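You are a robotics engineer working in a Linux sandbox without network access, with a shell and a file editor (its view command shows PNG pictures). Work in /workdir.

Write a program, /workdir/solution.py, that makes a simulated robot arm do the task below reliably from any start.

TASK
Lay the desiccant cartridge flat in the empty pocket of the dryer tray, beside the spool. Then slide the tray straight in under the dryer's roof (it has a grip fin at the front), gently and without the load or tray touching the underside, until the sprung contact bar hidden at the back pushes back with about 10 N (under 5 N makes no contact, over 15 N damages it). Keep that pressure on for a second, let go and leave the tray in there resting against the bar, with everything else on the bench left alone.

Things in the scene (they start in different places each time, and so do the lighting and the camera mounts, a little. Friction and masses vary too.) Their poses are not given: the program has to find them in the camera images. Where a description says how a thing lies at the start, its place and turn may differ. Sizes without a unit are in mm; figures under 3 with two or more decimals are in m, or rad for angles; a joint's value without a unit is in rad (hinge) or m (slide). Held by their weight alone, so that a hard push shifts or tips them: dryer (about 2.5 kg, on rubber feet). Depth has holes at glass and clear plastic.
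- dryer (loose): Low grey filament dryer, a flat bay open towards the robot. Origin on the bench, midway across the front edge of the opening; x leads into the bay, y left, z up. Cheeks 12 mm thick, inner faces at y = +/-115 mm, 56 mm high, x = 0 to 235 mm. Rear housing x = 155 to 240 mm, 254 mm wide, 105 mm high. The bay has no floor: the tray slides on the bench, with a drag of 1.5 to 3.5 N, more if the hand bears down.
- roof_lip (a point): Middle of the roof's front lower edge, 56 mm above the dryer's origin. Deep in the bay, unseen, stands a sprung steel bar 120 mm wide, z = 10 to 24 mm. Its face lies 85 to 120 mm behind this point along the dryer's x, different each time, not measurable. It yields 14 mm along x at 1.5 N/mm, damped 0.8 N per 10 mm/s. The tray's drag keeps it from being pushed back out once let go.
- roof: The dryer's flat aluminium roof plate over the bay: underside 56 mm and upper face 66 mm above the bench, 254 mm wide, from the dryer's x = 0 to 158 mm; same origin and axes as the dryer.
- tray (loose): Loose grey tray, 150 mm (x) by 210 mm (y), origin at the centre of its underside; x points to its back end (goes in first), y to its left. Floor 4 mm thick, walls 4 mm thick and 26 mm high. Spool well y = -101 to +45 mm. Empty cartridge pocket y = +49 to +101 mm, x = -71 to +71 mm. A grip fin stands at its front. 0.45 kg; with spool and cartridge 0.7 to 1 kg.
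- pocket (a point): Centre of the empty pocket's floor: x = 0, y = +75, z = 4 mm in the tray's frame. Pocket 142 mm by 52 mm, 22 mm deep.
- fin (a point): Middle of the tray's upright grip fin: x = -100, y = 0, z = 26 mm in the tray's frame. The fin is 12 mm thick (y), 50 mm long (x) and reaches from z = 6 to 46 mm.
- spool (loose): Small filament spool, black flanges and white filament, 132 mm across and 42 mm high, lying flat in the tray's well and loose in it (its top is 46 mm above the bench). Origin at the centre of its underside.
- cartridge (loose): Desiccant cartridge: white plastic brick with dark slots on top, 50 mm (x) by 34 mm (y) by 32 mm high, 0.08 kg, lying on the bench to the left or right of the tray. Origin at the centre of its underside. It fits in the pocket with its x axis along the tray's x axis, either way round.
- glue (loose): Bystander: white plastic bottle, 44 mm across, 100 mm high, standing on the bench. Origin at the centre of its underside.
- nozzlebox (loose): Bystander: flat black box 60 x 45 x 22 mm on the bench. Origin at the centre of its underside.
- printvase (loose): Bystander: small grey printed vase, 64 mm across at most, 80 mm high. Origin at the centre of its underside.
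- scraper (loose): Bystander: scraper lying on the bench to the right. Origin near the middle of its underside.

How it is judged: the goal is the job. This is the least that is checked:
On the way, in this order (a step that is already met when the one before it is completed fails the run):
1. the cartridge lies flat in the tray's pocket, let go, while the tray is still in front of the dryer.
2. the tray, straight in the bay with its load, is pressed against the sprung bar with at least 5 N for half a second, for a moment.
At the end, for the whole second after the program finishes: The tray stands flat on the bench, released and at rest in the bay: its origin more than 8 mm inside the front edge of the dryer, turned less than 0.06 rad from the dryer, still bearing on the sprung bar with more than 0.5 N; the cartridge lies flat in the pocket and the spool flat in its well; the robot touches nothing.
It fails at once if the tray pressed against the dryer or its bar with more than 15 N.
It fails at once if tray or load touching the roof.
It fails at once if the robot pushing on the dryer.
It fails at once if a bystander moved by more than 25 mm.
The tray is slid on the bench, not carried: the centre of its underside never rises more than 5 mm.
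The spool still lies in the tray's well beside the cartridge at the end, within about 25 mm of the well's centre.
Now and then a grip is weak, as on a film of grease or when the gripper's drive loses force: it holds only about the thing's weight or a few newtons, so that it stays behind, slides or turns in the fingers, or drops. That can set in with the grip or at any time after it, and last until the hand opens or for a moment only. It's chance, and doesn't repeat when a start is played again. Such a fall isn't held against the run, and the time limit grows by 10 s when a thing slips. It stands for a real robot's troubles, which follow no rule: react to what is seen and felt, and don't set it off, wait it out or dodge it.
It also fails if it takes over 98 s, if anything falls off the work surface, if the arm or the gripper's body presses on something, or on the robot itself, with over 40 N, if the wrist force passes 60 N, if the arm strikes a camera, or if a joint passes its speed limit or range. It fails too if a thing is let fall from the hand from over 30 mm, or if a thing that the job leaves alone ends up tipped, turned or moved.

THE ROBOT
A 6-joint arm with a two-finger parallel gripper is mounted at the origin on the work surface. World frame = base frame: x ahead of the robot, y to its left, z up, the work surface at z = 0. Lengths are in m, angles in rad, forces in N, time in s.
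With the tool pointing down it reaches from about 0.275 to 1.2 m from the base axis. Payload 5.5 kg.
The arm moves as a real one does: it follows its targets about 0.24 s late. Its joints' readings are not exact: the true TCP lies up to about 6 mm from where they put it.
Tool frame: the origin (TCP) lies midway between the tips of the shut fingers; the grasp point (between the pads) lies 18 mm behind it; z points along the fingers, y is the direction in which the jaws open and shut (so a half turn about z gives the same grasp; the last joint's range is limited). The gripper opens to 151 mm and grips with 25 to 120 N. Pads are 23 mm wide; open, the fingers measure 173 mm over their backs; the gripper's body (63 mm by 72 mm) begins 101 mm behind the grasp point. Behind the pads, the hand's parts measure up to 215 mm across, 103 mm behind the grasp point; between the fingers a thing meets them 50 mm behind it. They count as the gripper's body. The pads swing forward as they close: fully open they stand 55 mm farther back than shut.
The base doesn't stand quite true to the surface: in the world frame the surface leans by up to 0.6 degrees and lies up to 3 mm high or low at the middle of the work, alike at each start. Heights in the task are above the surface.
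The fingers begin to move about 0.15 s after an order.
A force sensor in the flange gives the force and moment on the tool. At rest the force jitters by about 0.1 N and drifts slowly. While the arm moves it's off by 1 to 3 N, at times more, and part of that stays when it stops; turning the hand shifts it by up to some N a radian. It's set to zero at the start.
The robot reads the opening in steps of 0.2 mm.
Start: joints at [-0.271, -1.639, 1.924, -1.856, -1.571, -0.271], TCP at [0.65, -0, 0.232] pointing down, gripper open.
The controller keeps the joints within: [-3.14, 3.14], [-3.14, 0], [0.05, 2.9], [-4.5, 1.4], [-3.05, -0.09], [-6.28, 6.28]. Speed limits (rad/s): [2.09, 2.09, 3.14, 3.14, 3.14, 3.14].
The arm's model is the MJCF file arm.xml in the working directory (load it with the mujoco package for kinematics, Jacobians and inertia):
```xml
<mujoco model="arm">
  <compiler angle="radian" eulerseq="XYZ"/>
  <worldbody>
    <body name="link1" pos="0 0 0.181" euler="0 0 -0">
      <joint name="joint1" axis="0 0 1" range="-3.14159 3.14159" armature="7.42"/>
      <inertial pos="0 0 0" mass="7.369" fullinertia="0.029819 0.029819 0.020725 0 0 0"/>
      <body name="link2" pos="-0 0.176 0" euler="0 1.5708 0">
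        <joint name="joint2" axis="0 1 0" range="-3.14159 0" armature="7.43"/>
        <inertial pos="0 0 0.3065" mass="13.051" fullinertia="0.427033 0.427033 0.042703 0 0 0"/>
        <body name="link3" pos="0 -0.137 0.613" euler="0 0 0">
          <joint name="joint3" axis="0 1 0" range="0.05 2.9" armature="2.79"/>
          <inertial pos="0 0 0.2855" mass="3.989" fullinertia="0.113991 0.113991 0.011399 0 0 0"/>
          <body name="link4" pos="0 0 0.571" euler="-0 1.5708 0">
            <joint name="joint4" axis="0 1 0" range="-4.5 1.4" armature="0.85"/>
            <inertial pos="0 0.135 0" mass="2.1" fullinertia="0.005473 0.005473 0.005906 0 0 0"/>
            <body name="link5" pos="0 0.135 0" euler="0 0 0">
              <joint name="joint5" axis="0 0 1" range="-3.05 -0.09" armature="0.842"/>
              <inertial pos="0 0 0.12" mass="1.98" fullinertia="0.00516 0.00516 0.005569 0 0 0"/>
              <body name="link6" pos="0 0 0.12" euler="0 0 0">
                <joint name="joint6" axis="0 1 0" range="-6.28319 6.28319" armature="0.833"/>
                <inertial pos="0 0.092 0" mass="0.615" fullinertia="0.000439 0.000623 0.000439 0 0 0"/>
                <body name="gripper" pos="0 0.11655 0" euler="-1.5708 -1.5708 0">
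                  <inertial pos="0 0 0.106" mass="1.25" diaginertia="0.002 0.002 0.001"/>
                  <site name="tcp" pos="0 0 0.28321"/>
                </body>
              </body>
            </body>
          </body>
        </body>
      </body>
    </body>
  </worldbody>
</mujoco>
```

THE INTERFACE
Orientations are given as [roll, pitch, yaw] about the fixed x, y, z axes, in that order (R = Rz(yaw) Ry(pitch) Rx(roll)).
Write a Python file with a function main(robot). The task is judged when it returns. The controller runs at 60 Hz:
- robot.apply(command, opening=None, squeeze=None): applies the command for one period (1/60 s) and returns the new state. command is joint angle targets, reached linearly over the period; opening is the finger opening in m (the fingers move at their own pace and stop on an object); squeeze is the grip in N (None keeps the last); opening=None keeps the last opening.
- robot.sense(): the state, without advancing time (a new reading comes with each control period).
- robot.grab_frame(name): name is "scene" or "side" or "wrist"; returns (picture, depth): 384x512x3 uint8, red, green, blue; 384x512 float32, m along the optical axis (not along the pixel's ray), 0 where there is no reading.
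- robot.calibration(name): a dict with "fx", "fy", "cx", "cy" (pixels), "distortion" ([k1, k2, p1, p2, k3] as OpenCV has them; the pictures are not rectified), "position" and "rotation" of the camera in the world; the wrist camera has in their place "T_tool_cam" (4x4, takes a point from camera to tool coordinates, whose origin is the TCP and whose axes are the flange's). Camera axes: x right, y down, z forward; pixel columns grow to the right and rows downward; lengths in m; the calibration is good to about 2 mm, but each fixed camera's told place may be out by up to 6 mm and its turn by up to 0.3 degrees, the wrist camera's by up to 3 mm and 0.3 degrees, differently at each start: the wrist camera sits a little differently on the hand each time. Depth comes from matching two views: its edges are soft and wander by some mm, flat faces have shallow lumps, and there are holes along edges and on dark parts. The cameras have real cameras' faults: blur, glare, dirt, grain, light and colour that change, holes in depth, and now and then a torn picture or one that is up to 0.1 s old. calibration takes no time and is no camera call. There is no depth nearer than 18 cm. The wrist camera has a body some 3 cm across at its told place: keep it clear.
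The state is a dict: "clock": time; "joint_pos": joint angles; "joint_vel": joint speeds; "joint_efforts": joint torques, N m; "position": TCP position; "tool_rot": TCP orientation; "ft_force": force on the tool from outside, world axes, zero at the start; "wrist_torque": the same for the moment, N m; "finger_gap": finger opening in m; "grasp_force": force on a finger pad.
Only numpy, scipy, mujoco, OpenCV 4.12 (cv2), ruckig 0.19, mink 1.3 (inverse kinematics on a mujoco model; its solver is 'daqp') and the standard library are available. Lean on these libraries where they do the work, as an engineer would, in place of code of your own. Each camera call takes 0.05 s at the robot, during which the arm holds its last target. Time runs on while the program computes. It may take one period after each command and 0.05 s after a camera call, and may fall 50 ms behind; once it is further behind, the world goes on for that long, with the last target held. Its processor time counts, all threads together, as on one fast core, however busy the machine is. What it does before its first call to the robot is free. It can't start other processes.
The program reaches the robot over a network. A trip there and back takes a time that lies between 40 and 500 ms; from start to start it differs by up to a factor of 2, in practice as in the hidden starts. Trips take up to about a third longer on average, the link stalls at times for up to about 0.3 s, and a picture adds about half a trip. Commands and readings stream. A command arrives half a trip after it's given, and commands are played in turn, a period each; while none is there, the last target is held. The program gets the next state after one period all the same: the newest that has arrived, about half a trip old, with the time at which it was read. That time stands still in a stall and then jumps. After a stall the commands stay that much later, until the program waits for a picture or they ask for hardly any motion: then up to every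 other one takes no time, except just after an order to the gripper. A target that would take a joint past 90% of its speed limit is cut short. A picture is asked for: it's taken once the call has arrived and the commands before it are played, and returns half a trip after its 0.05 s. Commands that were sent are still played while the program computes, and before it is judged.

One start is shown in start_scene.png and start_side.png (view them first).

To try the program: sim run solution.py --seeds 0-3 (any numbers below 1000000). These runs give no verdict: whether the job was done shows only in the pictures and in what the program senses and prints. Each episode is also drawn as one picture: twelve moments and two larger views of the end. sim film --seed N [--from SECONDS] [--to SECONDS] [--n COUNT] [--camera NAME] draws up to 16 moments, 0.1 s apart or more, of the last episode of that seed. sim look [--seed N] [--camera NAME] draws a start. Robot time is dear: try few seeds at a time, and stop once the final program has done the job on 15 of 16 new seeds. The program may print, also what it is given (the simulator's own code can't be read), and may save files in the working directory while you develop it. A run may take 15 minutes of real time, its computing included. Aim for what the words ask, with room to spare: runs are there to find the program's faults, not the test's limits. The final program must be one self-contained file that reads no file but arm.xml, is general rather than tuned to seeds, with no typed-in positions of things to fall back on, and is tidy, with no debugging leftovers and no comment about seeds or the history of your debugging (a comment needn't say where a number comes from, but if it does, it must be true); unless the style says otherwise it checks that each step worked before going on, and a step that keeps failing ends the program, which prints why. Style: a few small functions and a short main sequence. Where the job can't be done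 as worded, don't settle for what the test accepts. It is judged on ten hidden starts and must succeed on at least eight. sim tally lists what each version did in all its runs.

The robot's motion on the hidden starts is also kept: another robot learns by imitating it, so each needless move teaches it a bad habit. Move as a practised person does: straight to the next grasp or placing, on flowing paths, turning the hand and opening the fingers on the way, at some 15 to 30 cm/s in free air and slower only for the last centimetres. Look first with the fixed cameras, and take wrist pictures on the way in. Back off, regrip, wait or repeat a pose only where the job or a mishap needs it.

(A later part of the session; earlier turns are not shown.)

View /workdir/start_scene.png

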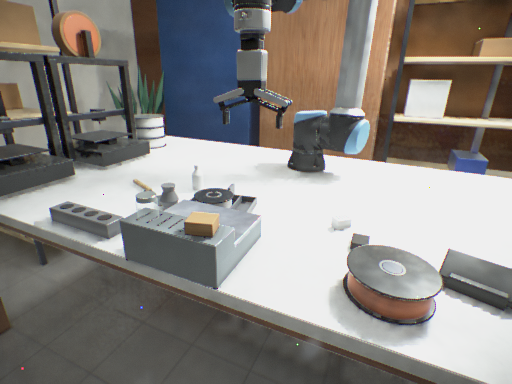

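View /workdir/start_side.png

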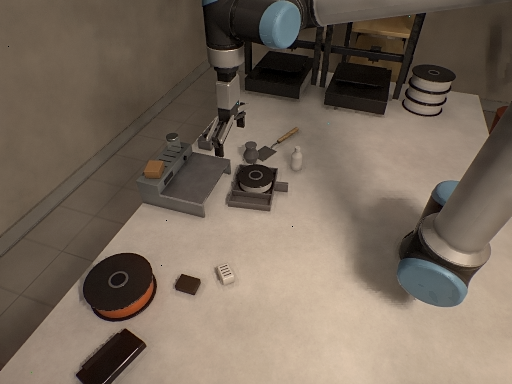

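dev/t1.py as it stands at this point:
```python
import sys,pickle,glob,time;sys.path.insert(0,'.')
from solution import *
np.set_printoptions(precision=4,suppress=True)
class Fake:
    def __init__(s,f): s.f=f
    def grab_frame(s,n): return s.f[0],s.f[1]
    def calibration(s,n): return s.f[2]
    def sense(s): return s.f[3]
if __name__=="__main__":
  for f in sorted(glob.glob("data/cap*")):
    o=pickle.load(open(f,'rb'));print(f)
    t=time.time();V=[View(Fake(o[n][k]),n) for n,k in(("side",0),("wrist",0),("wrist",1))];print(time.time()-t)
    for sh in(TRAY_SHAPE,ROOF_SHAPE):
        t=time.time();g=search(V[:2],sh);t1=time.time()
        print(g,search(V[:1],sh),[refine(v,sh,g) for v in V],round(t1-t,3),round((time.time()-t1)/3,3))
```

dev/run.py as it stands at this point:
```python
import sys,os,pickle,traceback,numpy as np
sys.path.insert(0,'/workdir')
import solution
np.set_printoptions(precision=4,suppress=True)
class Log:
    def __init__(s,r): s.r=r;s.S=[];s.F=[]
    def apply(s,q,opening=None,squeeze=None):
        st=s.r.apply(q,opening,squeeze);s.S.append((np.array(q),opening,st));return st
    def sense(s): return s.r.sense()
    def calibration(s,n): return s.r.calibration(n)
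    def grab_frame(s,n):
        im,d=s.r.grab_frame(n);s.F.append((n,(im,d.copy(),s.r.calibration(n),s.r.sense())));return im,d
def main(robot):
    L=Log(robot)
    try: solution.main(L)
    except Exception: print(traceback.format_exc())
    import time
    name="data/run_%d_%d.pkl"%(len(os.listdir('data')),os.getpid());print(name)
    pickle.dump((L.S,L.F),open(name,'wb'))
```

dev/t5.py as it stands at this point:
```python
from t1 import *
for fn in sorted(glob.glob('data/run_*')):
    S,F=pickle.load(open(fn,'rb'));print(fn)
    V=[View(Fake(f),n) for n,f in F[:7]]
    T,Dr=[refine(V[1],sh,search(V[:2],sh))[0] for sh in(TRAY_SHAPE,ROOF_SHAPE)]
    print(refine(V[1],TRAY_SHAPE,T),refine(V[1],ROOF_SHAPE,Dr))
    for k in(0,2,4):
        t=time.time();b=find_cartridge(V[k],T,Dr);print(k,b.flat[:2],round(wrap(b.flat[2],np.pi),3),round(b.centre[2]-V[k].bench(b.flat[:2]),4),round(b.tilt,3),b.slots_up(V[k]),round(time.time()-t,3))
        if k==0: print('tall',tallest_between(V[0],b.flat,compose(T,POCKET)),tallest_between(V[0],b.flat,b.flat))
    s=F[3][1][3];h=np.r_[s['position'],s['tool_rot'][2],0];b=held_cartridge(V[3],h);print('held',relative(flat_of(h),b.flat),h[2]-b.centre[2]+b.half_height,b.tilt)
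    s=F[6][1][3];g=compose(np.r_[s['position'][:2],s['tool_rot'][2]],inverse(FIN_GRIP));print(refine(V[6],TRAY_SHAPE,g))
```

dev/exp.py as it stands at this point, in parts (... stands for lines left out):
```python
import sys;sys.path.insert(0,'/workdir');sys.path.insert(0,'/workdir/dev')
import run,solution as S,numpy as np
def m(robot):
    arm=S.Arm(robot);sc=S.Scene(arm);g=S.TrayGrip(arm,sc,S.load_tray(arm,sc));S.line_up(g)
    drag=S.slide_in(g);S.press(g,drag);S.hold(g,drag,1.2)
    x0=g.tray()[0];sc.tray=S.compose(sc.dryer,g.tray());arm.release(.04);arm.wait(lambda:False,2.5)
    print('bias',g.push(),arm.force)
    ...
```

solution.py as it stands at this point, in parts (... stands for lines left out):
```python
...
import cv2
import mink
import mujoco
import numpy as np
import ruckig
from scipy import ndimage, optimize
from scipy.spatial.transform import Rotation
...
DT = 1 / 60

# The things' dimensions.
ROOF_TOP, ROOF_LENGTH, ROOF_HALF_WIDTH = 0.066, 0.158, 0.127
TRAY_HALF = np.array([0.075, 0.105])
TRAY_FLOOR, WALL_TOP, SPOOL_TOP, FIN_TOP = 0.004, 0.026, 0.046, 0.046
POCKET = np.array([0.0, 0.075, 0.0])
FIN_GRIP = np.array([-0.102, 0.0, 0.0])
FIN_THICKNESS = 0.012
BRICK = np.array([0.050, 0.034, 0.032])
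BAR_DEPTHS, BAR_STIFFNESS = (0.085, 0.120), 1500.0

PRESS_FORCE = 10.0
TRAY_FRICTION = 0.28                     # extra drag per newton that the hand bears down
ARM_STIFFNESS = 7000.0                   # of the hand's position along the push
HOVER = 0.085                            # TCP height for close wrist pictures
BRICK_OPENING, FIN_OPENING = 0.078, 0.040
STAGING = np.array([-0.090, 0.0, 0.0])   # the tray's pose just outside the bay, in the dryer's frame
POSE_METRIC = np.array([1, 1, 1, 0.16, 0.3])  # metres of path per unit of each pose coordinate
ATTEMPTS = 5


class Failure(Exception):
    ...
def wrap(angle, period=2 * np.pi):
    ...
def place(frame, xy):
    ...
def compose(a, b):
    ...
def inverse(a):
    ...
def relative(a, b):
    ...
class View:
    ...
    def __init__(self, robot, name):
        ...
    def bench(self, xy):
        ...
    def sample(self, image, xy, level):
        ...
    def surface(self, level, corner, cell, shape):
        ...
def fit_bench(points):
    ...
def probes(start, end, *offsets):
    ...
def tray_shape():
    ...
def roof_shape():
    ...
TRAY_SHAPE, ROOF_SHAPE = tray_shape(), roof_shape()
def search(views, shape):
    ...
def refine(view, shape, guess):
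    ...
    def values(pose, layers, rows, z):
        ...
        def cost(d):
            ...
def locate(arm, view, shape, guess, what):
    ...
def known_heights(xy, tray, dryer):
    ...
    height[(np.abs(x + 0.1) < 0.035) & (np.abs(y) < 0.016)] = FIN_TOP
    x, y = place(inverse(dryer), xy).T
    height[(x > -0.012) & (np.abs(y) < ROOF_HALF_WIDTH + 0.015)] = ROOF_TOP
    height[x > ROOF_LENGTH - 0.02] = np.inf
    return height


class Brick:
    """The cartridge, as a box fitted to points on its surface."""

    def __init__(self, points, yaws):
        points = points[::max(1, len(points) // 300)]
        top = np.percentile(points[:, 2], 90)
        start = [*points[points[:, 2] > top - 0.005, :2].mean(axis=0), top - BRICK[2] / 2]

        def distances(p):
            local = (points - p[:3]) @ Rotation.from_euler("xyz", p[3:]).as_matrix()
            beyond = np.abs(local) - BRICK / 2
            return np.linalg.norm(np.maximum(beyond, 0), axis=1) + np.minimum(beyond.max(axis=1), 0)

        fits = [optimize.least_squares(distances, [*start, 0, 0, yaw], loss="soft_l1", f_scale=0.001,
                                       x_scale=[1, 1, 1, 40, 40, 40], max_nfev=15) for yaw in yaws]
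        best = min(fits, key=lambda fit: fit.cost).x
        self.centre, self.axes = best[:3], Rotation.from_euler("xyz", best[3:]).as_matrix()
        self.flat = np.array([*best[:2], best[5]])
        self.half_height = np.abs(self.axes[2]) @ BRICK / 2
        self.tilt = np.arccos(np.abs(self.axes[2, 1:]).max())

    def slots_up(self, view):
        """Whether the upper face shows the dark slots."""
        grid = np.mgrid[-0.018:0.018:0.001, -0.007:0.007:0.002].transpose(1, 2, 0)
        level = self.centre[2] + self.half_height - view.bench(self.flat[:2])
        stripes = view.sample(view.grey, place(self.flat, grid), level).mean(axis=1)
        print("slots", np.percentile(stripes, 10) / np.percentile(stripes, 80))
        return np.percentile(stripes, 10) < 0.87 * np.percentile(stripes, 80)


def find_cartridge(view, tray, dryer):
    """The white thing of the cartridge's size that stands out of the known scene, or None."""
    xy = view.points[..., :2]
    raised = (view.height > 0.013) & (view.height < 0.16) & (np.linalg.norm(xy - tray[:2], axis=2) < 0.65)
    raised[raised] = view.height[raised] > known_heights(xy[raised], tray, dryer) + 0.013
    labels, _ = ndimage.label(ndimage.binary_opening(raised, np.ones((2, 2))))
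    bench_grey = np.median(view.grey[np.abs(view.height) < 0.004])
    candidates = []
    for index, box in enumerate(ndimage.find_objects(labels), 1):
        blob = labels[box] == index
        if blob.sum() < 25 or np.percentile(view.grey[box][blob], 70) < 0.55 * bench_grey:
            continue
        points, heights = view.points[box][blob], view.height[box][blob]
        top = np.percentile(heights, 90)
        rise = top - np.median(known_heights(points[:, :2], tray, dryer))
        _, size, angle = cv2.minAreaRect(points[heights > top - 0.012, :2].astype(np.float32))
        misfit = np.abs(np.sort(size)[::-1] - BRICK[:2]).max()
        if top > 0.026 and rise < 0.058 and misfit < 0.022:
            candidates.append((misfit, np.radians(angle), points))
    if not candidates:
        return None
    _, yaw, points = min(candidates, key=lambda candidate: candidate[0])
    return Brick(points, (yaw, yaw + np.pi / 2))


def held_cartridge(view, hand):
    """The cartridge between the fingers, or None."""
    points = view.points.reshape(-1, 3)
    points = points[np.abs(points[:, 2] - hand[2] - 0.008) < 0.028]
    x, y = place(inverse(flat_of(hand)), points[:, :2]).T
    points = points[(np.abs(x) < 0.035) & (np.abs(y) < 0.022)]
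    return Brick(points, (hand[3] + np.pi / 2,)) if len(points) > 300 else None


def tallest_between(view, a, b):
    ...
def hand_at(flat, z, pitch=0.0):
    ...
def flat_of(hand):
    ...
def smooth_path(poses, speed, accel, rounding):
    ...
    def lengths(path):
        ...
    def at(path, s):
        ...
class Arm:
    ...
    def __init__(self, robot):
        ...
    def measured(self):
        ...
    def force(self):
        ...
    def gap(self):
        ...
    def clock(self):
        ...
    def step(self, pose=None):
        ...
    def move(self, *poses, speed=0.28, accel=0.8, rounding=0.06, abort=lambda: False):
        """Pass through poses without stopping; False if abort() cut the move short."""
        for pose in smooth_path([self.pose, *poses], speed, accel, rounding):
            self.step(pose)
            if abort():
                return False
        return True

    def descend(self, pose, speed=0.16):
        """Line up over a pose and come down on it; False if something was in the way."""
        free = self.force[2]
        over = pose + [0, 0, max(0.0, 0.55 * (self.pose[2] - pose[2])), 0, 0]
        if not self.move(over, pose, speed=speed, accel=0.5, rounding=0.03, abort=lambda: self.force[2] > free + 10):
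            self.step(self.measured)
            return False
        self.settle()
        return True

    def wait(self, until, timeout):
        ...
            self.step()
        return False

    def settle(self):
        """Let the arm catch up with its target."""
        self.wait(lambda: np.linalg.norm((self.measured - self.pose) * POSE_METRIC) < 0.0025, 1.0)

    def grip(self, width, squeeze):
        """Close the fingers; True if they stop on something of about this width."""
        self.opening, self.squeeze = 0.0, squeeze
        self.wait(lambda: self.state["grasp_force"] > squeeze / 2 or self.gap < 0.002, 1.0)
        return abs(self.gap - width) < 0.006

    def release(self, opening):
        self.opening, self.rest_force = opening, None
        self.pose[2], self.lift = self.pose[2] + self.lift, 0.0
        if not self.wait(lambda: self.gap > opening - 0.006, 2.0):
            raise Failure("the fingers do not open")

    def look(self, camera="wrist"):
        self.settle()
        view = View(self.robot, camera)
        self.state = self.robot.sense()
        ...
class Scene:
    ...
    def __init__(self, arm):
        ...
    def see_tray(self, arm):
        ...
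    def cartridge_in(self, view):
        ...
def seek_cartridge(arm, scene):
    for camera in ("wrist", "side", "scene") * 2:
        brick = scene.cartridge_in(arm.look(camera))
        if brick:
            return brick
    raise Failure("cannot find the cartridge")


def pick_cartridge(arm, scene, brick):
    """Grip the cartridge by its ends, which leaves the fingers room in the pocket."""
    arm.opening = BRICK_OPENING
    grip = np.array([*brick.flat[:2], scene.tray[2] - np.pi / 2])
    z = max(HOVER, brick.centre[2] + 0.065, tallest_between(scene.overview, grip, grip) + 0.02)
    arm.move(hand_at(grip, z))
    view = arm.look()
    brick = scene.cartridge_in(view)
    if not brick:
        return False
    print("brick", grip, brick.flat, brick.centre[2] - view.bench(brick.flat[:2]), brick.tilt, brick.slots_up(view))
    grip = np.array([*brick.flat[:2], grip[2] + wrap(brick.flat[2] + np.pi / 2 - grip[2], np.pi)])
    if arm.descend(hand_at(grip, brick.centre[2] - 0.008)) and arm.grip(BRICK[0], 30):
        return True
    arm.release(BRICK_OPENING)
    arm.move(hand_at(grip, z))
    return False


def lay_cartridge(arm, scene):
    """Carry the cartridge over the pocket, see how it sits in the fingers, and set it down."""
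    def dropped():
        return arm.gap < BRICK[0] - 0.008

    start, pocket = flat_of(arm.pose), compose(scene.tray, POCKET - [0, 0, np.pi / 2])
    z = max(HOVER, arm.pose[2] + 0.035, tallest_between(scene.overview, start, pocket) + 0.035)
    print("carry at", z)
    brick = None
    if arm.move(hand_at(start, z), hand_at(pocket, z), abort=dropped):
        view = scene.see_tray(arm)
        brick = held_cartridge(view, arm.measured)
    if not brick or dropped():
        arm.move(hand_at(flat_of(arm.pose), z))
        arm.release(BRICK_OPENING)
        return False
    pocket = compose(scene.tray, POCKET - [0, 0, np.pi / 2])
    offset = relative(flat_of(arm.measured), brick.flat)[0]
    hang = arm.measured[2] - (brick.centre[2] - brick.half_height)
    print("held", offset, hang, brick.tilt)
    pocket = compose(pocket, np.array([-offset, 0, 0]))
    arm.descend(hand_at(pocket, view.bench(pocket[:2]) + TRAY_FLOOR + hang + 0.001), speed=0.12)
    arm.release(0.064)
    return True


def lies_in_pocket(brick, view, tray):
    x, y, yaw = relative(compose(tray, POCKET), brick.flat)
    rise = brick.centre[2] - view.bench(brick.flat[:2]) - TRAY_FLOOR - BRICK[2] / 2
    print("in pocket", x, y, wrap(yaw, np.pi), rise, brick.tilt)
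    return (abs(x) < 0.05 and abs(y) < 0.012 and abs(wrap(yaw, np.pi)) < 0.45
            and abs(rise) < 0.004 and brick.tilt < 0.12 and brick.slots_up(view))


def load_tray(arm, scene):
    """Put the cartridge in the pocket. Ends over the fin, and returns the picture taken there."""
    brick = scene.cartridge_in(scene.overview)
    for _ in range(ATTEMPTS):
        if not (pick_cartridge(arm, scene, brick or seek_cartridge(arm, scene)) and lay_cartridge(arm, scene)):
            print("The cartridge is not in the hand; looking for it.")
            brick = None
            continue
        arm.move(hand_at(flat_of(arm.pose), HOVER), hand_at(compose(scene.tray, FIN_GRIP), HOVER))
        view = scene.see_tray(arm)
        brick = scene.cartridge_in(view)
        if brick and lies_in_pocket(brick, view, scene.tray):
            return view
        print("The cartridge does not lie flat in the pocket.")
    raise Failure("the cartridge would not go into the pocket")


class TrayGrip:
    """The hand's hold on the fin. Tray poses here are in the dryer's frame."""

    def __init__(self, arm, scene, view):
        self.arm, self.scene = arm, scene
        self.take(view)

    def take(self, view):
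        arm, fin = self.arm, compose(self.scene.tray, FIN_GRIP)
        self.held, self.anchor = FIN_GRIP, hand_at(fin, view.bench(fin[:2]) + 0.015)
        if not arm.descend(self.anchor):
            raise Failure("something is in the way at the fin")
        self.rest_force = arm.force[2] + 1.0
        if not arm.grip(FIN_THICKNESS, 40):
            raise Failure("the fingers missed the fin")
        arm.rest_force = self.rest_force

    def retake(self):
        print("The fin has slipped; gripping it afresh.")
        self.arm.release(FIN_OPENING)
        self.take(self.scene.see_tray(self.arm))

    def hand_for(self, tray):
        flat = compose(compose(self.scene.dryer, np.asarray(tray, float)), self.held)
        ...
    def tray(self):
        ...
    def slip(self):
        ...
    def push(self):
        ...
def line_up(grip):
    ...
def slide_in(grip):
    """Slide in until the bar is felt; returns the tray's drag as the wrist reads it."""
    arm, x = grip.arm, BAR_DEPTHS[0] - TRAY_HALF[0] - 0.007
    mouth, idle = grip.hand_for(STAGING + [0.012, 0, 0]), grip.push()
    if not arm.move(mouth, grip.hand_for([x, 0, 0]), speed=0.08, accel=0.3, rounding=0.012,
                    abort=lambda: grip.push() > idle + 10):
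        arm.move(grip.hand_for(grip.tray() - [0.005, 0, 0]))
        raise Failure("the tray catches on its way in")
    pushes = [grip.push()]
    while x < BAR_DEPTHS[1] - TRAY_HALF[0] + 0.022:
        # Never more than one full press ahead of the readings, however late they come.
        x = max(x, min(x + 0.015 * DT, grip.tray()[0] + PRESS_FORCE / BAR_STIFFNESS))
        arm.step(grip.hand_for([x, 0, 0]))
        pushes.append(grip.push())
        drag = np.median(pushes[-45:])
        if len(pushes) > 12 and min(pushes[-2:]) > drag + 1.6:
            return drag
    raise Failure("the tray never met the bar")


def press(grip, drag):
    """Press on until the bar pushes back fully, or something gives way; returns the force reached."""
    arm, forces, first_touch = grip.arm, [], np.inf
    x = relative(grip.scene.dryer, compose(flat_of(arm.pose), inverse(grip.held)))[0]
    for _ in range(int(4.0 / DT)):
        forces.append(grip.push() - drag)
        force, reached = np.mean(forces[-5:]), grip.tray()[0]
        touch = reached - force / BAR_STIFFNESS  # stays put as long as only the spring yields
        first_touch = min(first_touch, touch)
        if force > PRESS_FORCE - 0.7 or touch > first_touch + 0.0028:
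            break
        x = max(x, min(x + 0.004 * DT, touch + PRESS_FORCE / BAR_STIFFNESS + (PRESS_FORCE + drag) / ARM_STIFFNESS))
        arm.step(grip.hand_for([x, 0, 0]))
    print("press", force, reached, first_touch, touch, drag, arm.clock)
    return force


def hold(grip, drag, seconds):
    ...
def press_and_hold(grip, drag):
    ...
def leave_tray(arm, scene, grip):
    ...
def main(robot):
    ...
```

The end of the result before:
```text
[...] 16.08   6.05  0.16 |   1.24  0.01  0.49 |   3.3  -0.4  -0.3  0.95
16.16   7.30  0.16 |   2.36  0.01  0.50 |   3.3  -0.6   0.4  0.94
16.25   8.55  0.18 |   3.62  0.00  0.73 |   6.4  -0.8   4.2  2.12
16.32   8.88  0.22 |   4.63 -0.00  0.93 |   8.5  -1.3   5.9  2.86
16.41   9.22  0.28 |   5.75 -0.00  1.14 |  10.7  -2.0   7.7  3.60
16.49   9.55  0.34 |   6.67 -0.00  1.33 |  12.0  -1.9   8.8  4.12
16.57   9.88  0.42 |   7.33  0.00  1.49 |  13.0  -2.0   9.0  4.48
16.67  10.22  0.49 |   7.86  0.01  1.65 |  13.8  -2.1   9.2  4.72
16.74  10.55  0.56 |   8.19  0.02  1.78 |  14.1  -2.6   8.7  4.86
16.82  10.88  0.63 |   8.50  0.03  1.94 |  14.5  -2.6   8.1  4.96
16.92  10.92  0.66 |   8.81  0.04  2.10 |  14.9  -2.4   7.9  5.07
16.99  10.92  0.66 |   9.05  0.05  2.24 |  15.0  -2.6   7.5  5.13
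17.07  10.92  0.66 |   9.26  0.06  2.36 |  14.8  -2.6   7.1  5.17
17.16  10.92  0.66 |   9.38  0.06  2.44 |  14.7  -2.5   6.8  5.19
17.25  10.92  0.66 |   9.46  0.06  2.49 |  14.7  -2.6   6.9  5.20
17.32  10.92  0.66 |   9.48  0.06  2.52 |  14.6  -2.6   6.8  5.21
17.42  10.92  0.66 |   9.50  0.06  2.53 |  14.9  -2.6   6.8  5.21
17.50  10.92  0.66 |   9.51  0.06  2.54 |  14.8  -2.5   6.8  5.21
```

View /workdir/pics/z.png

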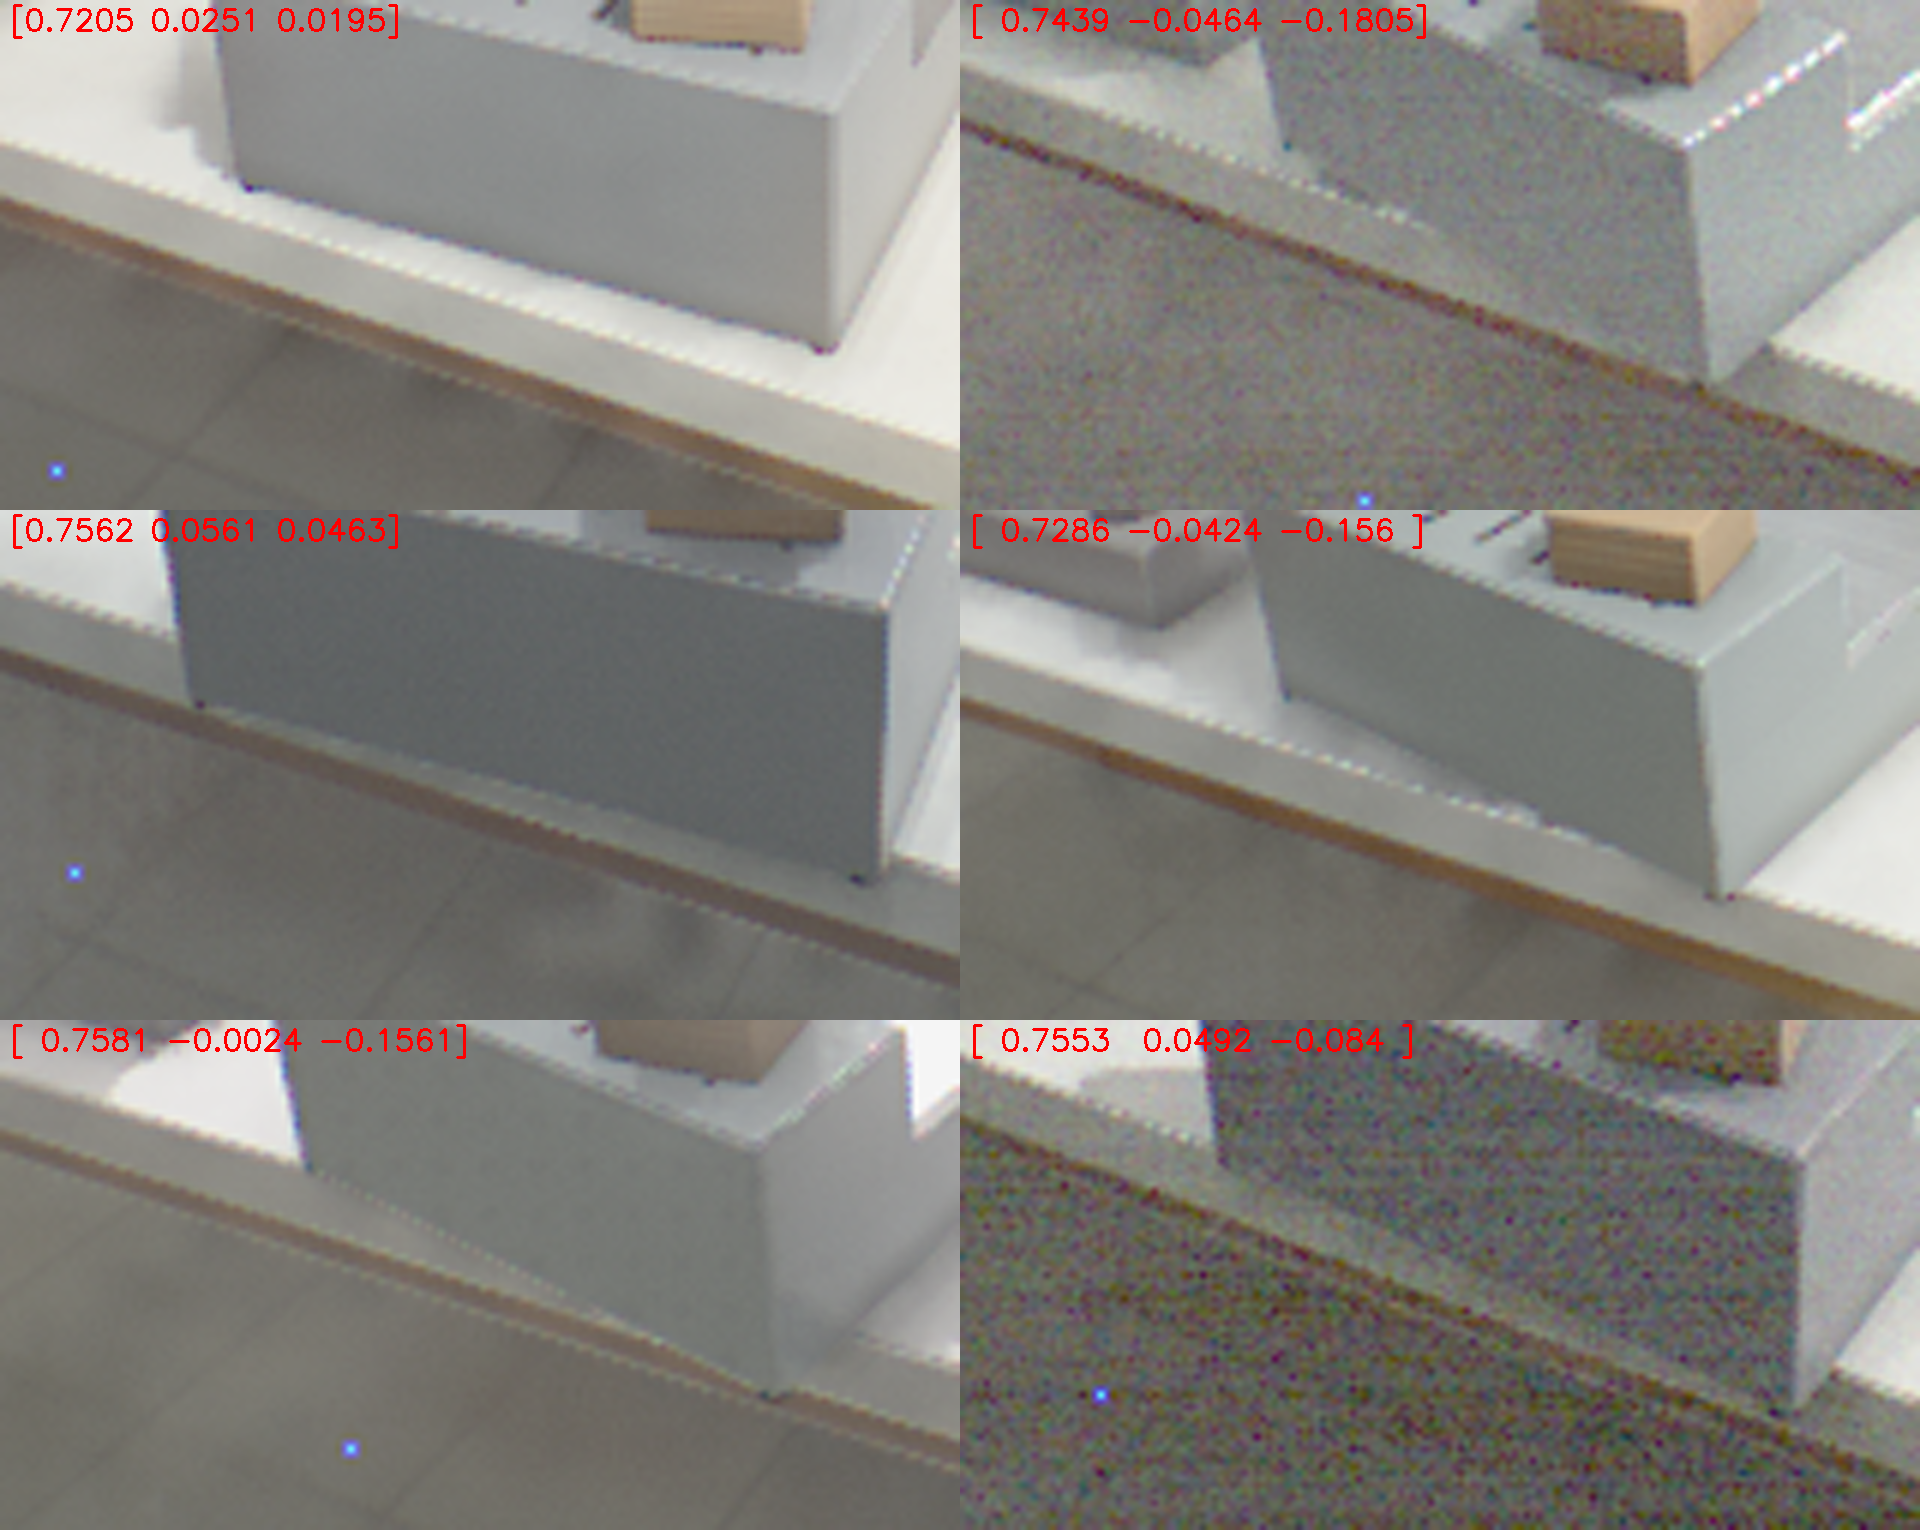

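```bash
cd /workdir; sed -i 's/x + 0.015 \* DT/x + 0.011 * DT/; s/x + 0.004 \* DT/x + 0.0016 * DT/; s/int(4.0 \/ DT)/int(7.0 \/ DT)/; s/TRAY_HALF\[0\] - 0.007/TRAY_HALF[0] - 0.005/' solution.py
cat > dev/press.py <<'E'
from t1 import *
o=[]
for fn in sys.argv[1:]:
    S,F=pickle.load(open(fn,'rb'))
    v0=View(Fake(F[1][1]),'wrist');d=refine(v0,ROOF_SHAPE,search([v0],ROOF_SHAPE))[0];a=np.array([np.cos(d[2]),np.sin(d[2]),0])
    g=lambda k:np.array([s[2][k] for s in S]);t=g('clock');x=(g('position')[:,:2]-d[:2])@a[:2]+.102;f=-g('ft_force')@a;fz=g('ft_force')[:,2];gap=g('finger_gap');My=g('wrist_torque')@np.cross([0,0,1],a)
    k=np.where((x>0)&(gap<.013))[0];k=np.arange(k[0],min(k[-1]+25,len(t)))
    im=np.full((400,950,3),255,np.uint8);X=(30+(t[k]-t[k[0]])*100).astype(int);fy=lambda y:(370-np.array(y)*20).astype(int)
    for y in range(0,18):cv2.line(im,(30,fy(y)),(950,fy(y)),(170,)*3 if y%5==0 else (230,)*3);cv2.putText(im,str(y),(2,fy(y)+4),0,.4,(0,0,0))
    for s in range(10):cv2.line(im,(30+s*100,0),(30+s*100,400),(230,)*3)
    sm=lambda y:ndimage.uniform_filter1d(y,5)[k]
    for y,c in((sm(f),(0,0,255)),(sm(fz),(255,0,0)),(My[k]/.4,(0,160,0)),((x[k]-x[k].max())*1500+17,(0,0,0))):cv2.polylines(im,[np.c_[X,fy(y)]],False,c)
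    cv2.putText(im,'%s t0=%.1f %s'%(fn,t[k[0]],d),(40,15),0,.5,(0,0,0));o.append(im)
if len(o)%2:o.append(o[0]*0)
cv2.imwrite('pics/press.png',np.vstack([np.hstack(o[i:i+2]) for i in range(0,len(o),2)]))
E
sim run dev/run.py --seeds 1,5 | tee dev/last.txt | grep -v -e slots -e '^    tray'; python dev/press.py $(grep -o 'data/run.*' dev/last.txt) data/run_12_* data/run_8_*
```

View /workdir/pics/press.png

```text
seed 1: ran (23.91 s, 0.17 s of it while the program computed)
  peaks (forces smoothed over 0.04 s; joint_speed as a share of its limit): {'wrist_N': 10.9, 'joint_speed': 0.54}
  printed:
    dryer [0.7561 0.0561 0.0496] 0.93
    brick [ 0.4692 -0.299  -1.7766] [ 0.469  -0.2979  2.7505] 0.01608300795645208 0.007789159153591337 True
    carry at 0.08683795
    held -0.000233014380202623 0.008680308798673639 0.010582769804762826
    in pocket 0.0011178092691623842 5.187955968039004e-05 0.008661405603730188 7.35612813564969e-05 0.004129226491071594
    slip [-0.0002 -0.0009  0.0095]
    press 4.630913574937627 0.023783555813038593 0.01786181324065504 0.020696280096413507 2.163171547481205 19.3583
    hold [4.5217 4.572  4.7352 4.8926 4.8742 4.9122 5.0086 5.0258 4.787  4.9969]
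    slip [-0.0001 -0.0002 -0.0031]
    The dryer itself slides at about 5.1 N; pressing no harder.
    dryer [0.7577 0.0561 0.0567] 0.94
    dryer moved [ 0.0016 -0.      0.0071]
    final [ 0.0207  0.0006 -0.0027]
    The tray is in; the bar was held at about 5.1 N.
    data/run_17_15386.pkl
seed 5: ran (28.57 s, 0.17 s of it while the program computed)
  peaks (forces smoothed over 0.04 s; joint_speed as a share of its limit): {'wrist_N': 12.36, 'joint_speed': 0.55}
  printed:
    dryer [ 0.7552  0.049  -0.0793] 0.92
    brick [ 0.4326 -0.3508 -1.7814] [ 0.4287 -0.3497  3.0613] 0.016002029549590437 0.00915884528253651 True
    carry at 0.08649327
    The cartridge is not in the hand; looking for it.
    brick [ 0.4264 -0.3486 -1.7814] [ 0.4261 -0.3496  3.059 ] 0.015967308747312847 0.010709648273411978 True
    carry at 0.08649327
    held -0.0008652444408284721 0.0086907810610269 0.007744849777688544
    in pocket -0.0021795060867743077 -0.000927560483552109 -0.05414630057390646 6.853465152694901e-05 0.009026440390594873
    slip [-0.0003  0.0018  0.0058]
    press 5.8114031425041315 0.01673042511294054 0.010006049626180472 0.012856156351271119 1.6898698432282937 24.0417
    hold [5.8737 5.7938 5.6369 5.6263 5.6544 5.7168 5.6975 5.6984 5.7814 5.6116]
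    slip [-0.0001 -0.0001  0.0001]
    The dryer itself slides at about 5.7 N; pressing no harder.
    dryer [ 0.7566  0.0489 -0.0812] 0.93
    dryer moved [ 0.0014  0.     -0.0019]
    final [0.0135 0.0002 0.0017]
    The tray is in; the bar was held at about 5.7 N.
    data/run_18_15387.pkl
seed 1 drawn, picture: /workdir/pics/film_19_1.png
seed 5 drawn, picture: /workdir/pics/film_19_5.png
2 run
```

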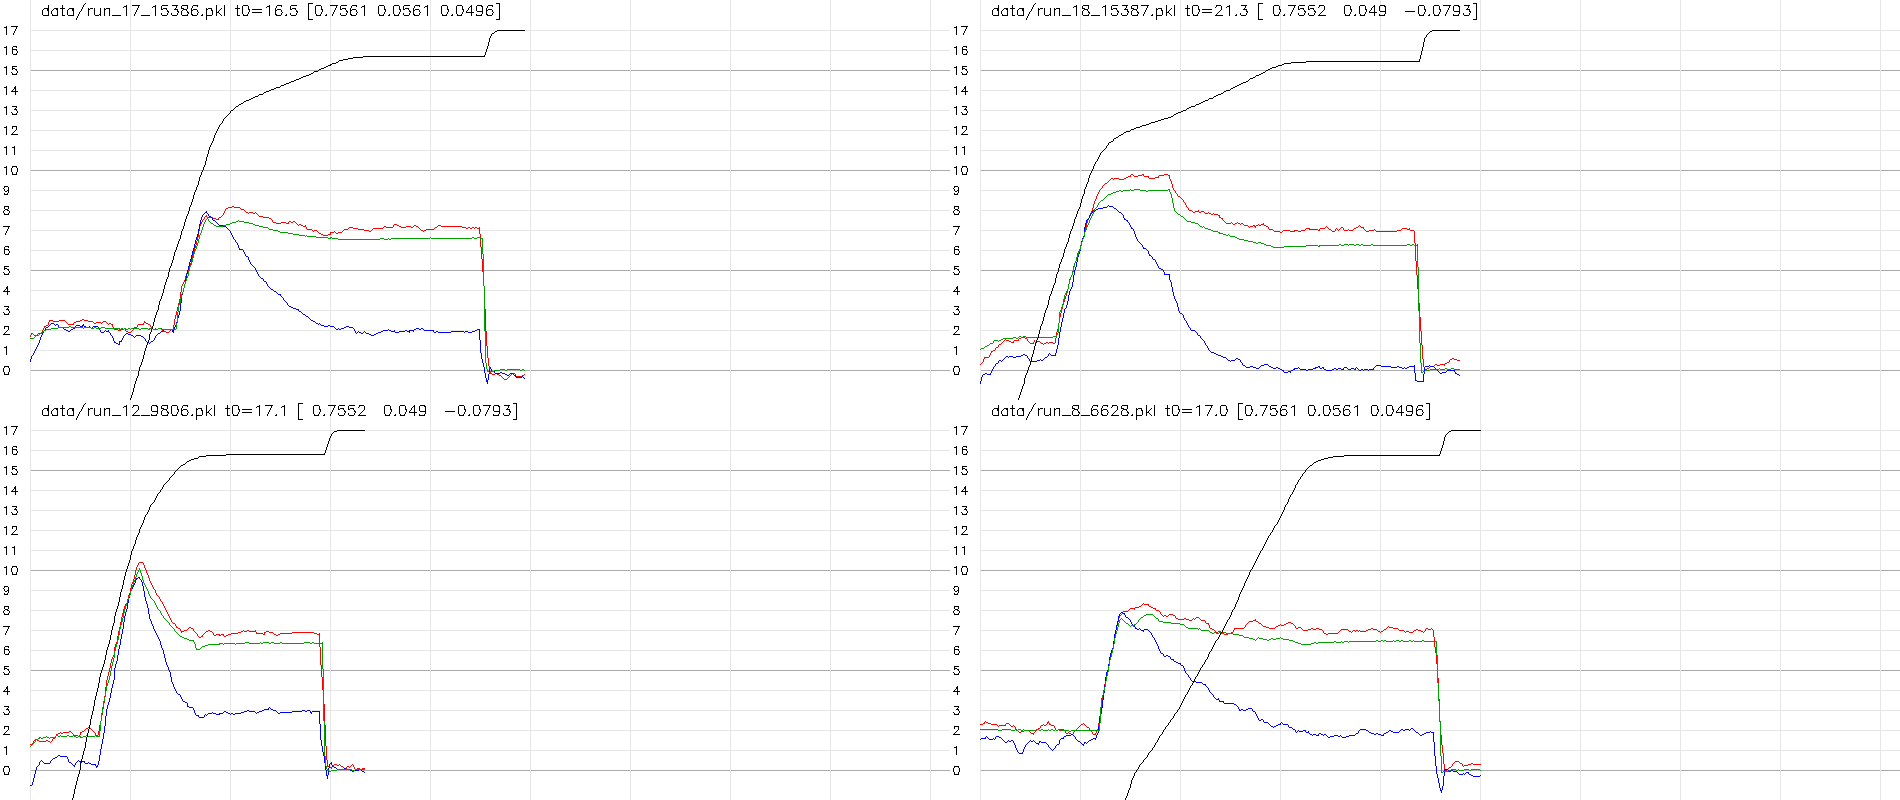

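```bash
cd /workdir; python - <<'E'
s=open('solution.py').read()
def between(a,b,new):
    global s
    i=s.index(a);j=s.index(b,i);s=s[:i]+new+s[j:]
between('class Brick:','def find_cartridge','''class Brick:
    """The cartridge, as a box fitted to points on its surface from the best of some (pitch, yaw) guesses."""

    def __init__(self, points, guesses):
        points = points[::max(1, len(points) // 300)]
        top = np.percentile(points[:, 2], 90)
        middle = points[points[:, 2] > top - 0.005, :2].mean(axis=0)

        def fit(pitch, yaw):
            guess = Rotation.from_euler("yz", [pitch, yaw])

            def distances(p):
                axes = (Rotation.from_rotvec(p[3:]) * guess).as_matrix()
                beyond = np.abs((points - p[:3]) @ axes) - BRICK / 2
                return np.linalg.norm(np.maximum(beyond, 0), axis=1) + np.minimum(beyond.max(axis=1), 0)

            start = [*middle, top - np.abs(guess.as_matrix()[2]) @ BRICK / 2, 0, 0, 0]
            result = optimize.least_squares(distances, start, loss="soft_l1", f_scale=0.001,
                                            x_scale=[1, 1, 1, 40, 40, 40], max_nfev=15)
            return result.cost, result.x[:3], (Rotation.from_rotvec(result.x[3:]) * guess).as_matrix()

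        _, self.centre, self.axes = min((fit(*guess) for guess in guesses), key=lambda f: f[0])
        self.flat = np.array([*self.centre[:2], np.arctan2(self.axes[1, 0], self.axes[0, 0])])
        self.half_height = np.abs(self.axes[2]) @ BRICK / 2
        self.up = np.argmax(np.abs(self.axes[2]))
        self.tilt = np.arccos(min(1.0, abs(self.axes[2, self.up])))

    def slots_up(self, view):
        """Whether the upper face shows the dark slots."""
        if self.up == 0:
            return False
        face = self.centre + self.axes[:, self.up] * np.sign(self.axes[2, self.up]) * BRICK[self.up] / 2
        along, across = np.mgrid[-0.02:0.02:0.001, -0.007:0.007:0.002][..., None]
        grid = face + along * self.axes[:, 0] + across * self.axes[:, 3 - self.up]
        stripes = view.sample(view.grey, grid[..., :2], grid[..., 2] - view.bench(grid[..., :2])).mean(axis=1)
        darkness = np.percentile(1 - stripes / ndimage.grey_closing(stripes, 9), 80)
        print("slots", darkness)
        return darkness > 0.08


''')
s=s.replace("candidates.append((misfit, np.radians(angle), points))","candidates.append((misfit, np.radians(angle), rise, points))")
s=s.replace('''    _, yaw, points = min(candidates, key=lambda candidate: candidate[0])
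    return Brick(points, (yaw, yaw + np.pi / 2))''','''    _, yaw, top, points = min(candidates, key=lambda candidate: candidate[0])
    pitches = (0, np.pi / 2) if top > 0.044 else (0,)
    return Brick(points, [(pitch, yaw + turn) for pitch in pitches for turn in (0, np.pi / 2)])''')
s=s.replace("np.radians(angle), rise, points","np.radians(angle), top, points")
s=s.replace("Brick(points, (hand[3] + np.pi / 2,))","Brick(points, [(0, hand[3] + np.pi / 2)])")
s=s.replace('''            return False
        self.settle()
        return True
''','''            return False
        return True
''')
between('    def grip(self','    def release','''    def grip(self, width, squeeze):
        """Close the fingers, slowly at the end; True if they stop on something of about this width."""
        self.squeeze = squeeze
        while self.opening > width - 0.004:
            self.opening -= DT * (0.2 if self.opening > width + 0.007 else 0.05)
            self.step()
        self.opening = 0.0
        self.wait(lambda: self.state["grasp_force"] > squeeze / 2 or self.gap < 0.002, 0.8)
        return abs(self.gap - width) < 0.006

''')
between('def pick_cartridge','def lay_cartridge','''def hover_over(arm, scene, xy, z):
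    """Go over a place with the jaws along the pocket, and take a picture."""
    arm.opening, flat = BRICK[0] + SPARE_OPENING, np.array([*xy, scene.tray[2] - np.pi / 2])
    arm.move(hand_at(flat, max(HOVER, z, tallest_between(scene.overview, xy, xy) + 0.02)))
    return arm.look()


def choose_grip(view, brick, yaw):
    """Hand pose and box axis of a grip with room for the fingers. By the ends is best: that fits the pocket."""
    for axis in np.argsort(np.abs(brick.axes[2]) - [0.2, 0, 0])[:2]:
        heading = np.arctan2(brick.axes[1, axis], brick.axes[0, axis]) + np.pi / 2
        flat = np.array([*brick.centre[:2], yaw + wrap(heading - yaw, np.pi)])
        points = view.points[view.points[..., 2] < brick.centre[2] + 0.045]
        x, y = np.abs(place(inverse(flat), points[:, :2]).T)
        under = points[(x < 0.016) & (np.abs(y - BRICK[axis] / 2 - 0.017) < 0.011), 2]
        z = max(brick.centre[2] - 0.008, np.percentile(under, 97) + 0.002 if len(under) else 0)
        if z < brick.centre[2] + 0.004:
            return hand_at(flat, z), axis
    raise Failure("there is no room for the fingers around the cartridge")


def pick(arm, pose, width):
    hover, arm.opening = arm.pose[2], width + SPARE_OPENING
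    if arm.descend(pose) and arm.grip(width, 30):
        return True
    arm.release(width + SPARE_OPENING)
    arm.move(hand_at(flat_of(arm.pose), hover))
    return False


def carry(arm, scene, goal):
    """Lift the cartridge and take it over goal; False if it is lost on the way."""
    start, width = flat_of(arm.pose), arm.gap
    z = max(HOVER, arm.pose[2] + 0.035, tallest_between(scene.overview, start, goal) + 0.035)
    if arm.move(hand_at(start, z), hand_at(goal, z), abort=lambda: arm.gap < width - 0.008):
        return True
    arm.move(hand_at(flat_of(arm.pose), z))
    return False


def set_right(arm, scene, spot, roll_over):
    """Put a badly fallen cartridge on a free spot, so steeply if asked that it rolls a quarter turn."""
    flat = np.array([*spot, scene.tray[2] - np.pi / 2])
    if carry(arm, scene, flat):
        over, bench = arm.pose.copy(), arm.look().bench(spot)
        pitch = -1.1 if roll_over else 0.0
        arm.move(hand_at(flat, bench + 0.06, pitch), speed=0.2)
        arm.descend(hand_at(flat, bench + 0.024, pitch), speed=0.08)
        arm.settle()
        arm.release(arm.gap + SPARE_OPENING)
        arm.move(hand_at(flat, bench + 0.07, pitch), over, speed=0.2)


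''')
between('def lay_cartridge','def lies_in_pocket','''def lay_in_pocket(arm, scene):
    """Carry the cartridge over the pocket, see how it sits in the fingers, and set it down."""
    if not carry(arm, scene, compose(scene.tray, POCKET_GRIP)):
        return False
    view = scene.see_tray(arm)
    brick = held_cartridge(view, arm.measured)
    if not brick:
        return False
    offset = relative(flat_of(arm.measured), brick.flat)[0]
    hang = arm.measured[2] - (brick.centre[2] - brick.half_height)
    print("held", offset, hang, brick.tilt)
    flat = compose(compose(scene.tray, POCKET_GRIP), np.array([-offset, 0, 0]))
    arm.descend(hand_at(flat, view.bench(flat[:2]) + TRAY_FLOOR + hang + 0.001), speed=0.12)
    arm.settle()
    arm.release(BRICK[0] + 0.014)
    return True


''')
between('def load_tray','class TrayGrip','''def load_tray(arm, scene):
    """Put the cartridge in the pocket. Ends over the fin, and returns the picture taken there."""
    brick = scene.cartridge_in(scene.overview) or seek_cartridge(arm, scene)
    free_spot = None
    for _ in range(2 * ATTEMPTS):
        brick = brick or seek_cartridge(arm, scene)
        view = hover_over(arm, scene, brick.centre[:2], brick.centre[2] + 0.065)
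        seen, brick = scene.cartridge_in(view), None
        if not seen:
            continue
        print("brick", seen.flat, seen.centre[2] - view.bench(seen.flat[:2]), seen.up, seen.tilt)
        free_spot = seen.centre[:2] if free_spot is None else free_spot
        upright = seen.slots_up(view)
        if not (upright and lies_in_pocket(seen, view, scene.tray)):
            pose, axis = choose_grip(view, seen, arm.pose[3])
            if not pick(arm, pose, BRICK[axis]):
                print("The fingers did not get hold of the cartridge.")
                continue
            if axis != 0 or not upright:
                print("The cartridge has fallen badly; setting it right.")
                set_right(arm, scene, free_spot, roll_over=not upright)
                continue
            if not lay_in_pocket(arm, scene):
                print("The cartridge has slipped out of the fingers.")
                arm.release(BRICK[0] + SPARE_OPENING)
                continue
        arm.move(hand_at(flat_of(arm.pose), HOVER), hand_at(compose(scene.tray, FIN_GRIP), HOVER))
        view = scene.see_tray(arm)
        brick = scene.cartridge_in(view)
        if brick and lies_in_pocket(brick, view, scene.tray) and brick.slots_up(view):
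            return view
        print("The cartridge does not lie flat in the pocket.")
    raise Failure("the cartridge would not go into the pocket")


''')
s=s.replace('''            and abs(rise) < 0.004 and brick.tilt < 0.12 and brick.slots_up(view))''','''            and abs(rise) < 0.004 and brick.tilt < 0.12)''')
s=s.replace("relative(compose(tray, POCKET), brick.flat)","relative(compose(tray, POCKET), brick.flat)")
s=s.replace("FIN_GRIP = np","POCKET_GRIP = POCKET - [0, 0, np.pi / 2]\nFIN_GRIP = np")
s=s.replace("BRICK_OPENING, FIN_OPENING = 0.078, 0.040","SPARE_OPENING = 0.028                    # how much wider than a thing the fingers come down")
s=s.replace("FIN_OPENING","FIN_THICKNESS + SPARE_OPENING")
s=s.replace('''        if not arm.descend(self.anchor):
            raise Failure("something is in the way at the fin")
        self.rest_force = arm.force[2] + 1.0
''','''        arm.opening, self.rest_force = FIN_THICKNESS + SPARE_OPENING, arm.force[2] + 1.0
        if not arm.descend(self.anchor):
            raise Failure("something is in the way at the fin")
''')
open('solution.py','w').write(s)
E
sed -i 's/    print("in pocket"/    if abs(y) < .05: print("in pocket"/' solution.py
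python dev/t5.py 2>&1 | grep -v -e tall -e array | head -60
cat > dev/drop.py <<'E'
import sys,os;sys.path.insert(0,'/workdir');sys.path.insert(0,'/workdir/dev')
import run,solution as S,numpy as np
# dev only: let the cartridge fall once on the way to the pocket
orig=S.carry;st={'n':0}
def carry(arm,scene,goal):
    st['n']+=1
    if st['n']>1: return orig(arm,scene,goal)
    rng=np.random.default_rng(int(abs(scene.tray[0])*1e5));right=S.relative(scene.tray,S.flat_of(arm.pose))[1]<0
    y0=rng.choice([-.12,-.095,.03,.05]) if right else rng.choice([.125,.11]);print('drop at',y0)
    step=arm.robot.apply;t={'k':None}
    def apply(q,o=None,s=None):
        y=S.relative(scene.tray,S.flat_of(arm.pose))[1]
        if t['k'] is None and ((y>y0-.02) if right else (y<y0+.02)): t['k']=0
        if t['k'] is not None:
            t['k']+=1
            if t['k']<14:o=.07
        return step(q,o,s)
    arm.robot.apply=apply
    return orig(arm,scene,goal)
S.carry=carry
def stop(*a): raise S.Failure('test over')
S.TrayGrip=stop
main=run.main
E
sim run dev/drop.py --seeds 6-9 | grep -v '^    tray'
```

```text
data/run_10_6631.pkl
slots 0.48833066
0 [0.3875 0.3341] 0.211 0.0166 0.049 True 0.023
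slots 0.3692578
2 [0.3914 0.333 ] 0.084 0.0162 0.015 True 0.024
slots 0.3189769
4 [0.6097 0.1007] 0.01 0.0202 0.009 True 0.024
held [0.0007 0.0044 1.5603] 0.008571135865108433 0.013348954632841546
data/run_11_9810.pkl
slots 0.48833066
0 [0.3875 0.3341] 0.211 0.0166 0.049 True 0.022
slots 0.31497076
2 [0.391  0.3329] 0.089 0.0161 0.013 True 0.021
slots 0.38356376
4 [0.6099 0.1002] 0.133 0.0201 0.012 True 0.024
held [ 0.0009 -0.0032  1.5857] 0.00870342322648866 0.008832001161257232
data/run_12_9806.pkl
slots 0.20227318
0 [ 0.4326 -0.3508] -0.07 0.0211 0.438 True 0.022
slots 0.3590583
2 [ 0.4287 -0.3497] -0.08 0.016 0.009 True 0.023
slots 0.35350052
4 [0.5994 0.0542] -0.164 0.0201 0.003 True 0.022
held [-0.0004 -0.0034  1.5718] 0.008569430183483027 0.006752779941669366
data/run_13_9805.pkl
slots 0.20889401
0 [ 0.4339 -0.4196] 0.585 0.0156 0.036 True 0.022
slots 0.24082431
2 [ 0.4229 -0.4282] 0.409 0.0161 0.016 True 0.023
slots 0.3173559
4 [ 0.5897 -0.0431] -0.179 0.0202 0.009 True 0.023
held [0.0005 0.0032 1.5585] 0.008641633701027933 0.012149198593817412
data/run_14_9809.pkl
slots 0.0013504149
0 [ 0.5219 -0.3724] -1.377 0.0168 0.26 False 0.021
slots 0.33304882
2 [ 0.5153 -0.3678] 0.28 0.0162 0.009 True 0.025
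slots 0.3146284
4 [0.5418 0.1764] 0.172 0.0203 0.012 True 0.024
held [-0.0006 -0.0038  1.5963] 0.00797579703173043 0.007993361567439105
data/run_15_13916.pkl
slots 0.48833066
0 [0.3875 0.3341] 0.211 0.0166 0.049 True 0.021
slots 0.31497076
2 [0.391  0.3329] 0.089 0.0161 0.013 True 0.02
slots 0.38356376
4 [0.6099 0.1002] 0.133 0.0201 0.012 True 0.022
held [ 0.0009 -0.0032  1.5857] 0.00870342322648866 0.008832001161257232
data/run_16_13917.pkl
slots 0.20227318
0 [ 0.4326 -0.3508] -0.07 0.0211 0.438 True 0.022
slots 0.3590583
2 [ 0.4287 -0.3497] -0.08 0.016 0.009 True 0.023
slots 0.35350052
4 [0.5994 0.0542] -0.164 0.0201 0.003 True 0.022
held [-0.0004 -0.0034  1.5718] 0.008569430183483027 0.006752779941669366
data/run_17_15386.pkl
slots 0.20184755
0 [ 0.4698 -0.2989] -0.583 0.0205 0.533 True 0.021
slots 0.2804474
seed 6: ran (17.92 s, 0.17 s of it while the program computed)
  peaks (forces smoothed over 0.04 s; joint_speed as a share of its limit): {'wrist_N': 14.46, 'joint_speed': 0.55}
  printed:
    dryer [ 0.7416 -0.0334 -0.0512] 0.93
    brick [ 0.554  -0.3918  2.7412] 0.01602634032859887 2 0.0047694339392842
    slots 0.19460697
    drop at -0.12
    The cartridge has slipped out of the fingers.
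    brick [ 0.6207 -0.1168  3.0189] 0.01608282414551365 2 0.014922502796748385
    slots 0.2503337
    held -0.0007703703966348216 0.009356680657938224 0.012390923068834655
    in pocket -0.0008033100766903223 -0.0008073114546817001 0.01143554658524315 5.422166969109091e-05 0.00494276444390047
    slots 0.27488983
    Stopped: test over.
    data/run_20_17466.pkl
seed 7: ran (22.77 s, 0.17 s of it while the program computed)
  peaks (forces smoothed over 0.04 s; joint_speed as a share of its limit): {'wrist_N': 17.55, 'joint_speed': 0.56}
  printed:
    dryer [ 0.7455  0.0674 -0.1039] 0.92
    brick [0.4987 0.3945 0.7613] 0.01609610946007493 2 0.0035009788203998506
    slots 0.39917547
    drop at 0.125
    held -0.004455592806773368 0.0029509852463538433 0.18397983329587042
    The cartridge does not lie flat in the pocket.
    brick [0.5889 0.1382 0.2068] 0.015992465071227452 2 0.014045210293366802
    slots 0.282506
    held 0.0014976943587356644 0.009597583235161466 0.010300518309505003
    in pocket -0.0015710421566326183 -0.0011605186079529876 0.07852081132671507 3.2460220637544474e-05 0.013072930378149062
    slots 0.2782061
    Stopped: test over.
    data/run_22_17470.pkl
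seed 8: ran (21.64 s, 0.29 s of it while the program computed)
  peaks (forces smoothed over 0.04 s; joint_speed as a share of its limit): {'wrist_N': 14.32, 'joint_speed': 0.54}
  printed:
    dryer [0.7335 0.0831 0.0939] 0.93
    brick [ 0.5554 -0.1903  2.835 ] 0.01597807400085808 2 0.008348647411946738
    slots 0.37173775
    drop at 0.03
    held -0.005644888457927433 0.008045905025381037 0.727597664543586
    The cartridge does not lie flat in the pocket.
    brick [0.6298 0.0067 2.892 ] 0.06205936552899068 2 0.011576474924199586
    slots 0.38510156
    held 5.4210193856207844e-05 0.009402999823303199 0.008298178137612426
    in pocket -6.969294885583732e-05 -0.0003977413825533016 -0.023380644113592197 0.0001229816646504435 0.005014406797308436
    slots 0.33878154
    Stopped: test over.
    data/run_21_17467.pkl
seed 9: ran (9.82 s, 0.11 s of it while the program computed)
  peaks (forces smoothed over 0.04 s; joint_speed as a share of its limit): {'wrist_N': 9.73, 'joint_speed': 0.21}
  printed:
    dryer [ 0.7558 -0.0448  0.0889] 0.93
    brick [ 0.5751 -0.4289  3.1162] 0.01622392792227651 2 0.01677912121442611
    slots 0.31027308
    drop at -0.095
    The cartridge has slipped out of the fingers.
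    Stopped: cannot find the cartridge.
    data/run_19_17468.pkl
seed 6 drawn, picture: /workdir/pics/film_23_6.png
seed 7 drawn, picture: /workdir/pics/film_23_7.png
seed 8 drawn, picture: /workdir/pics/film_23_8.png
seed 9 drawn, picture: /workdir/pics/film_23_9.png
4 run
```

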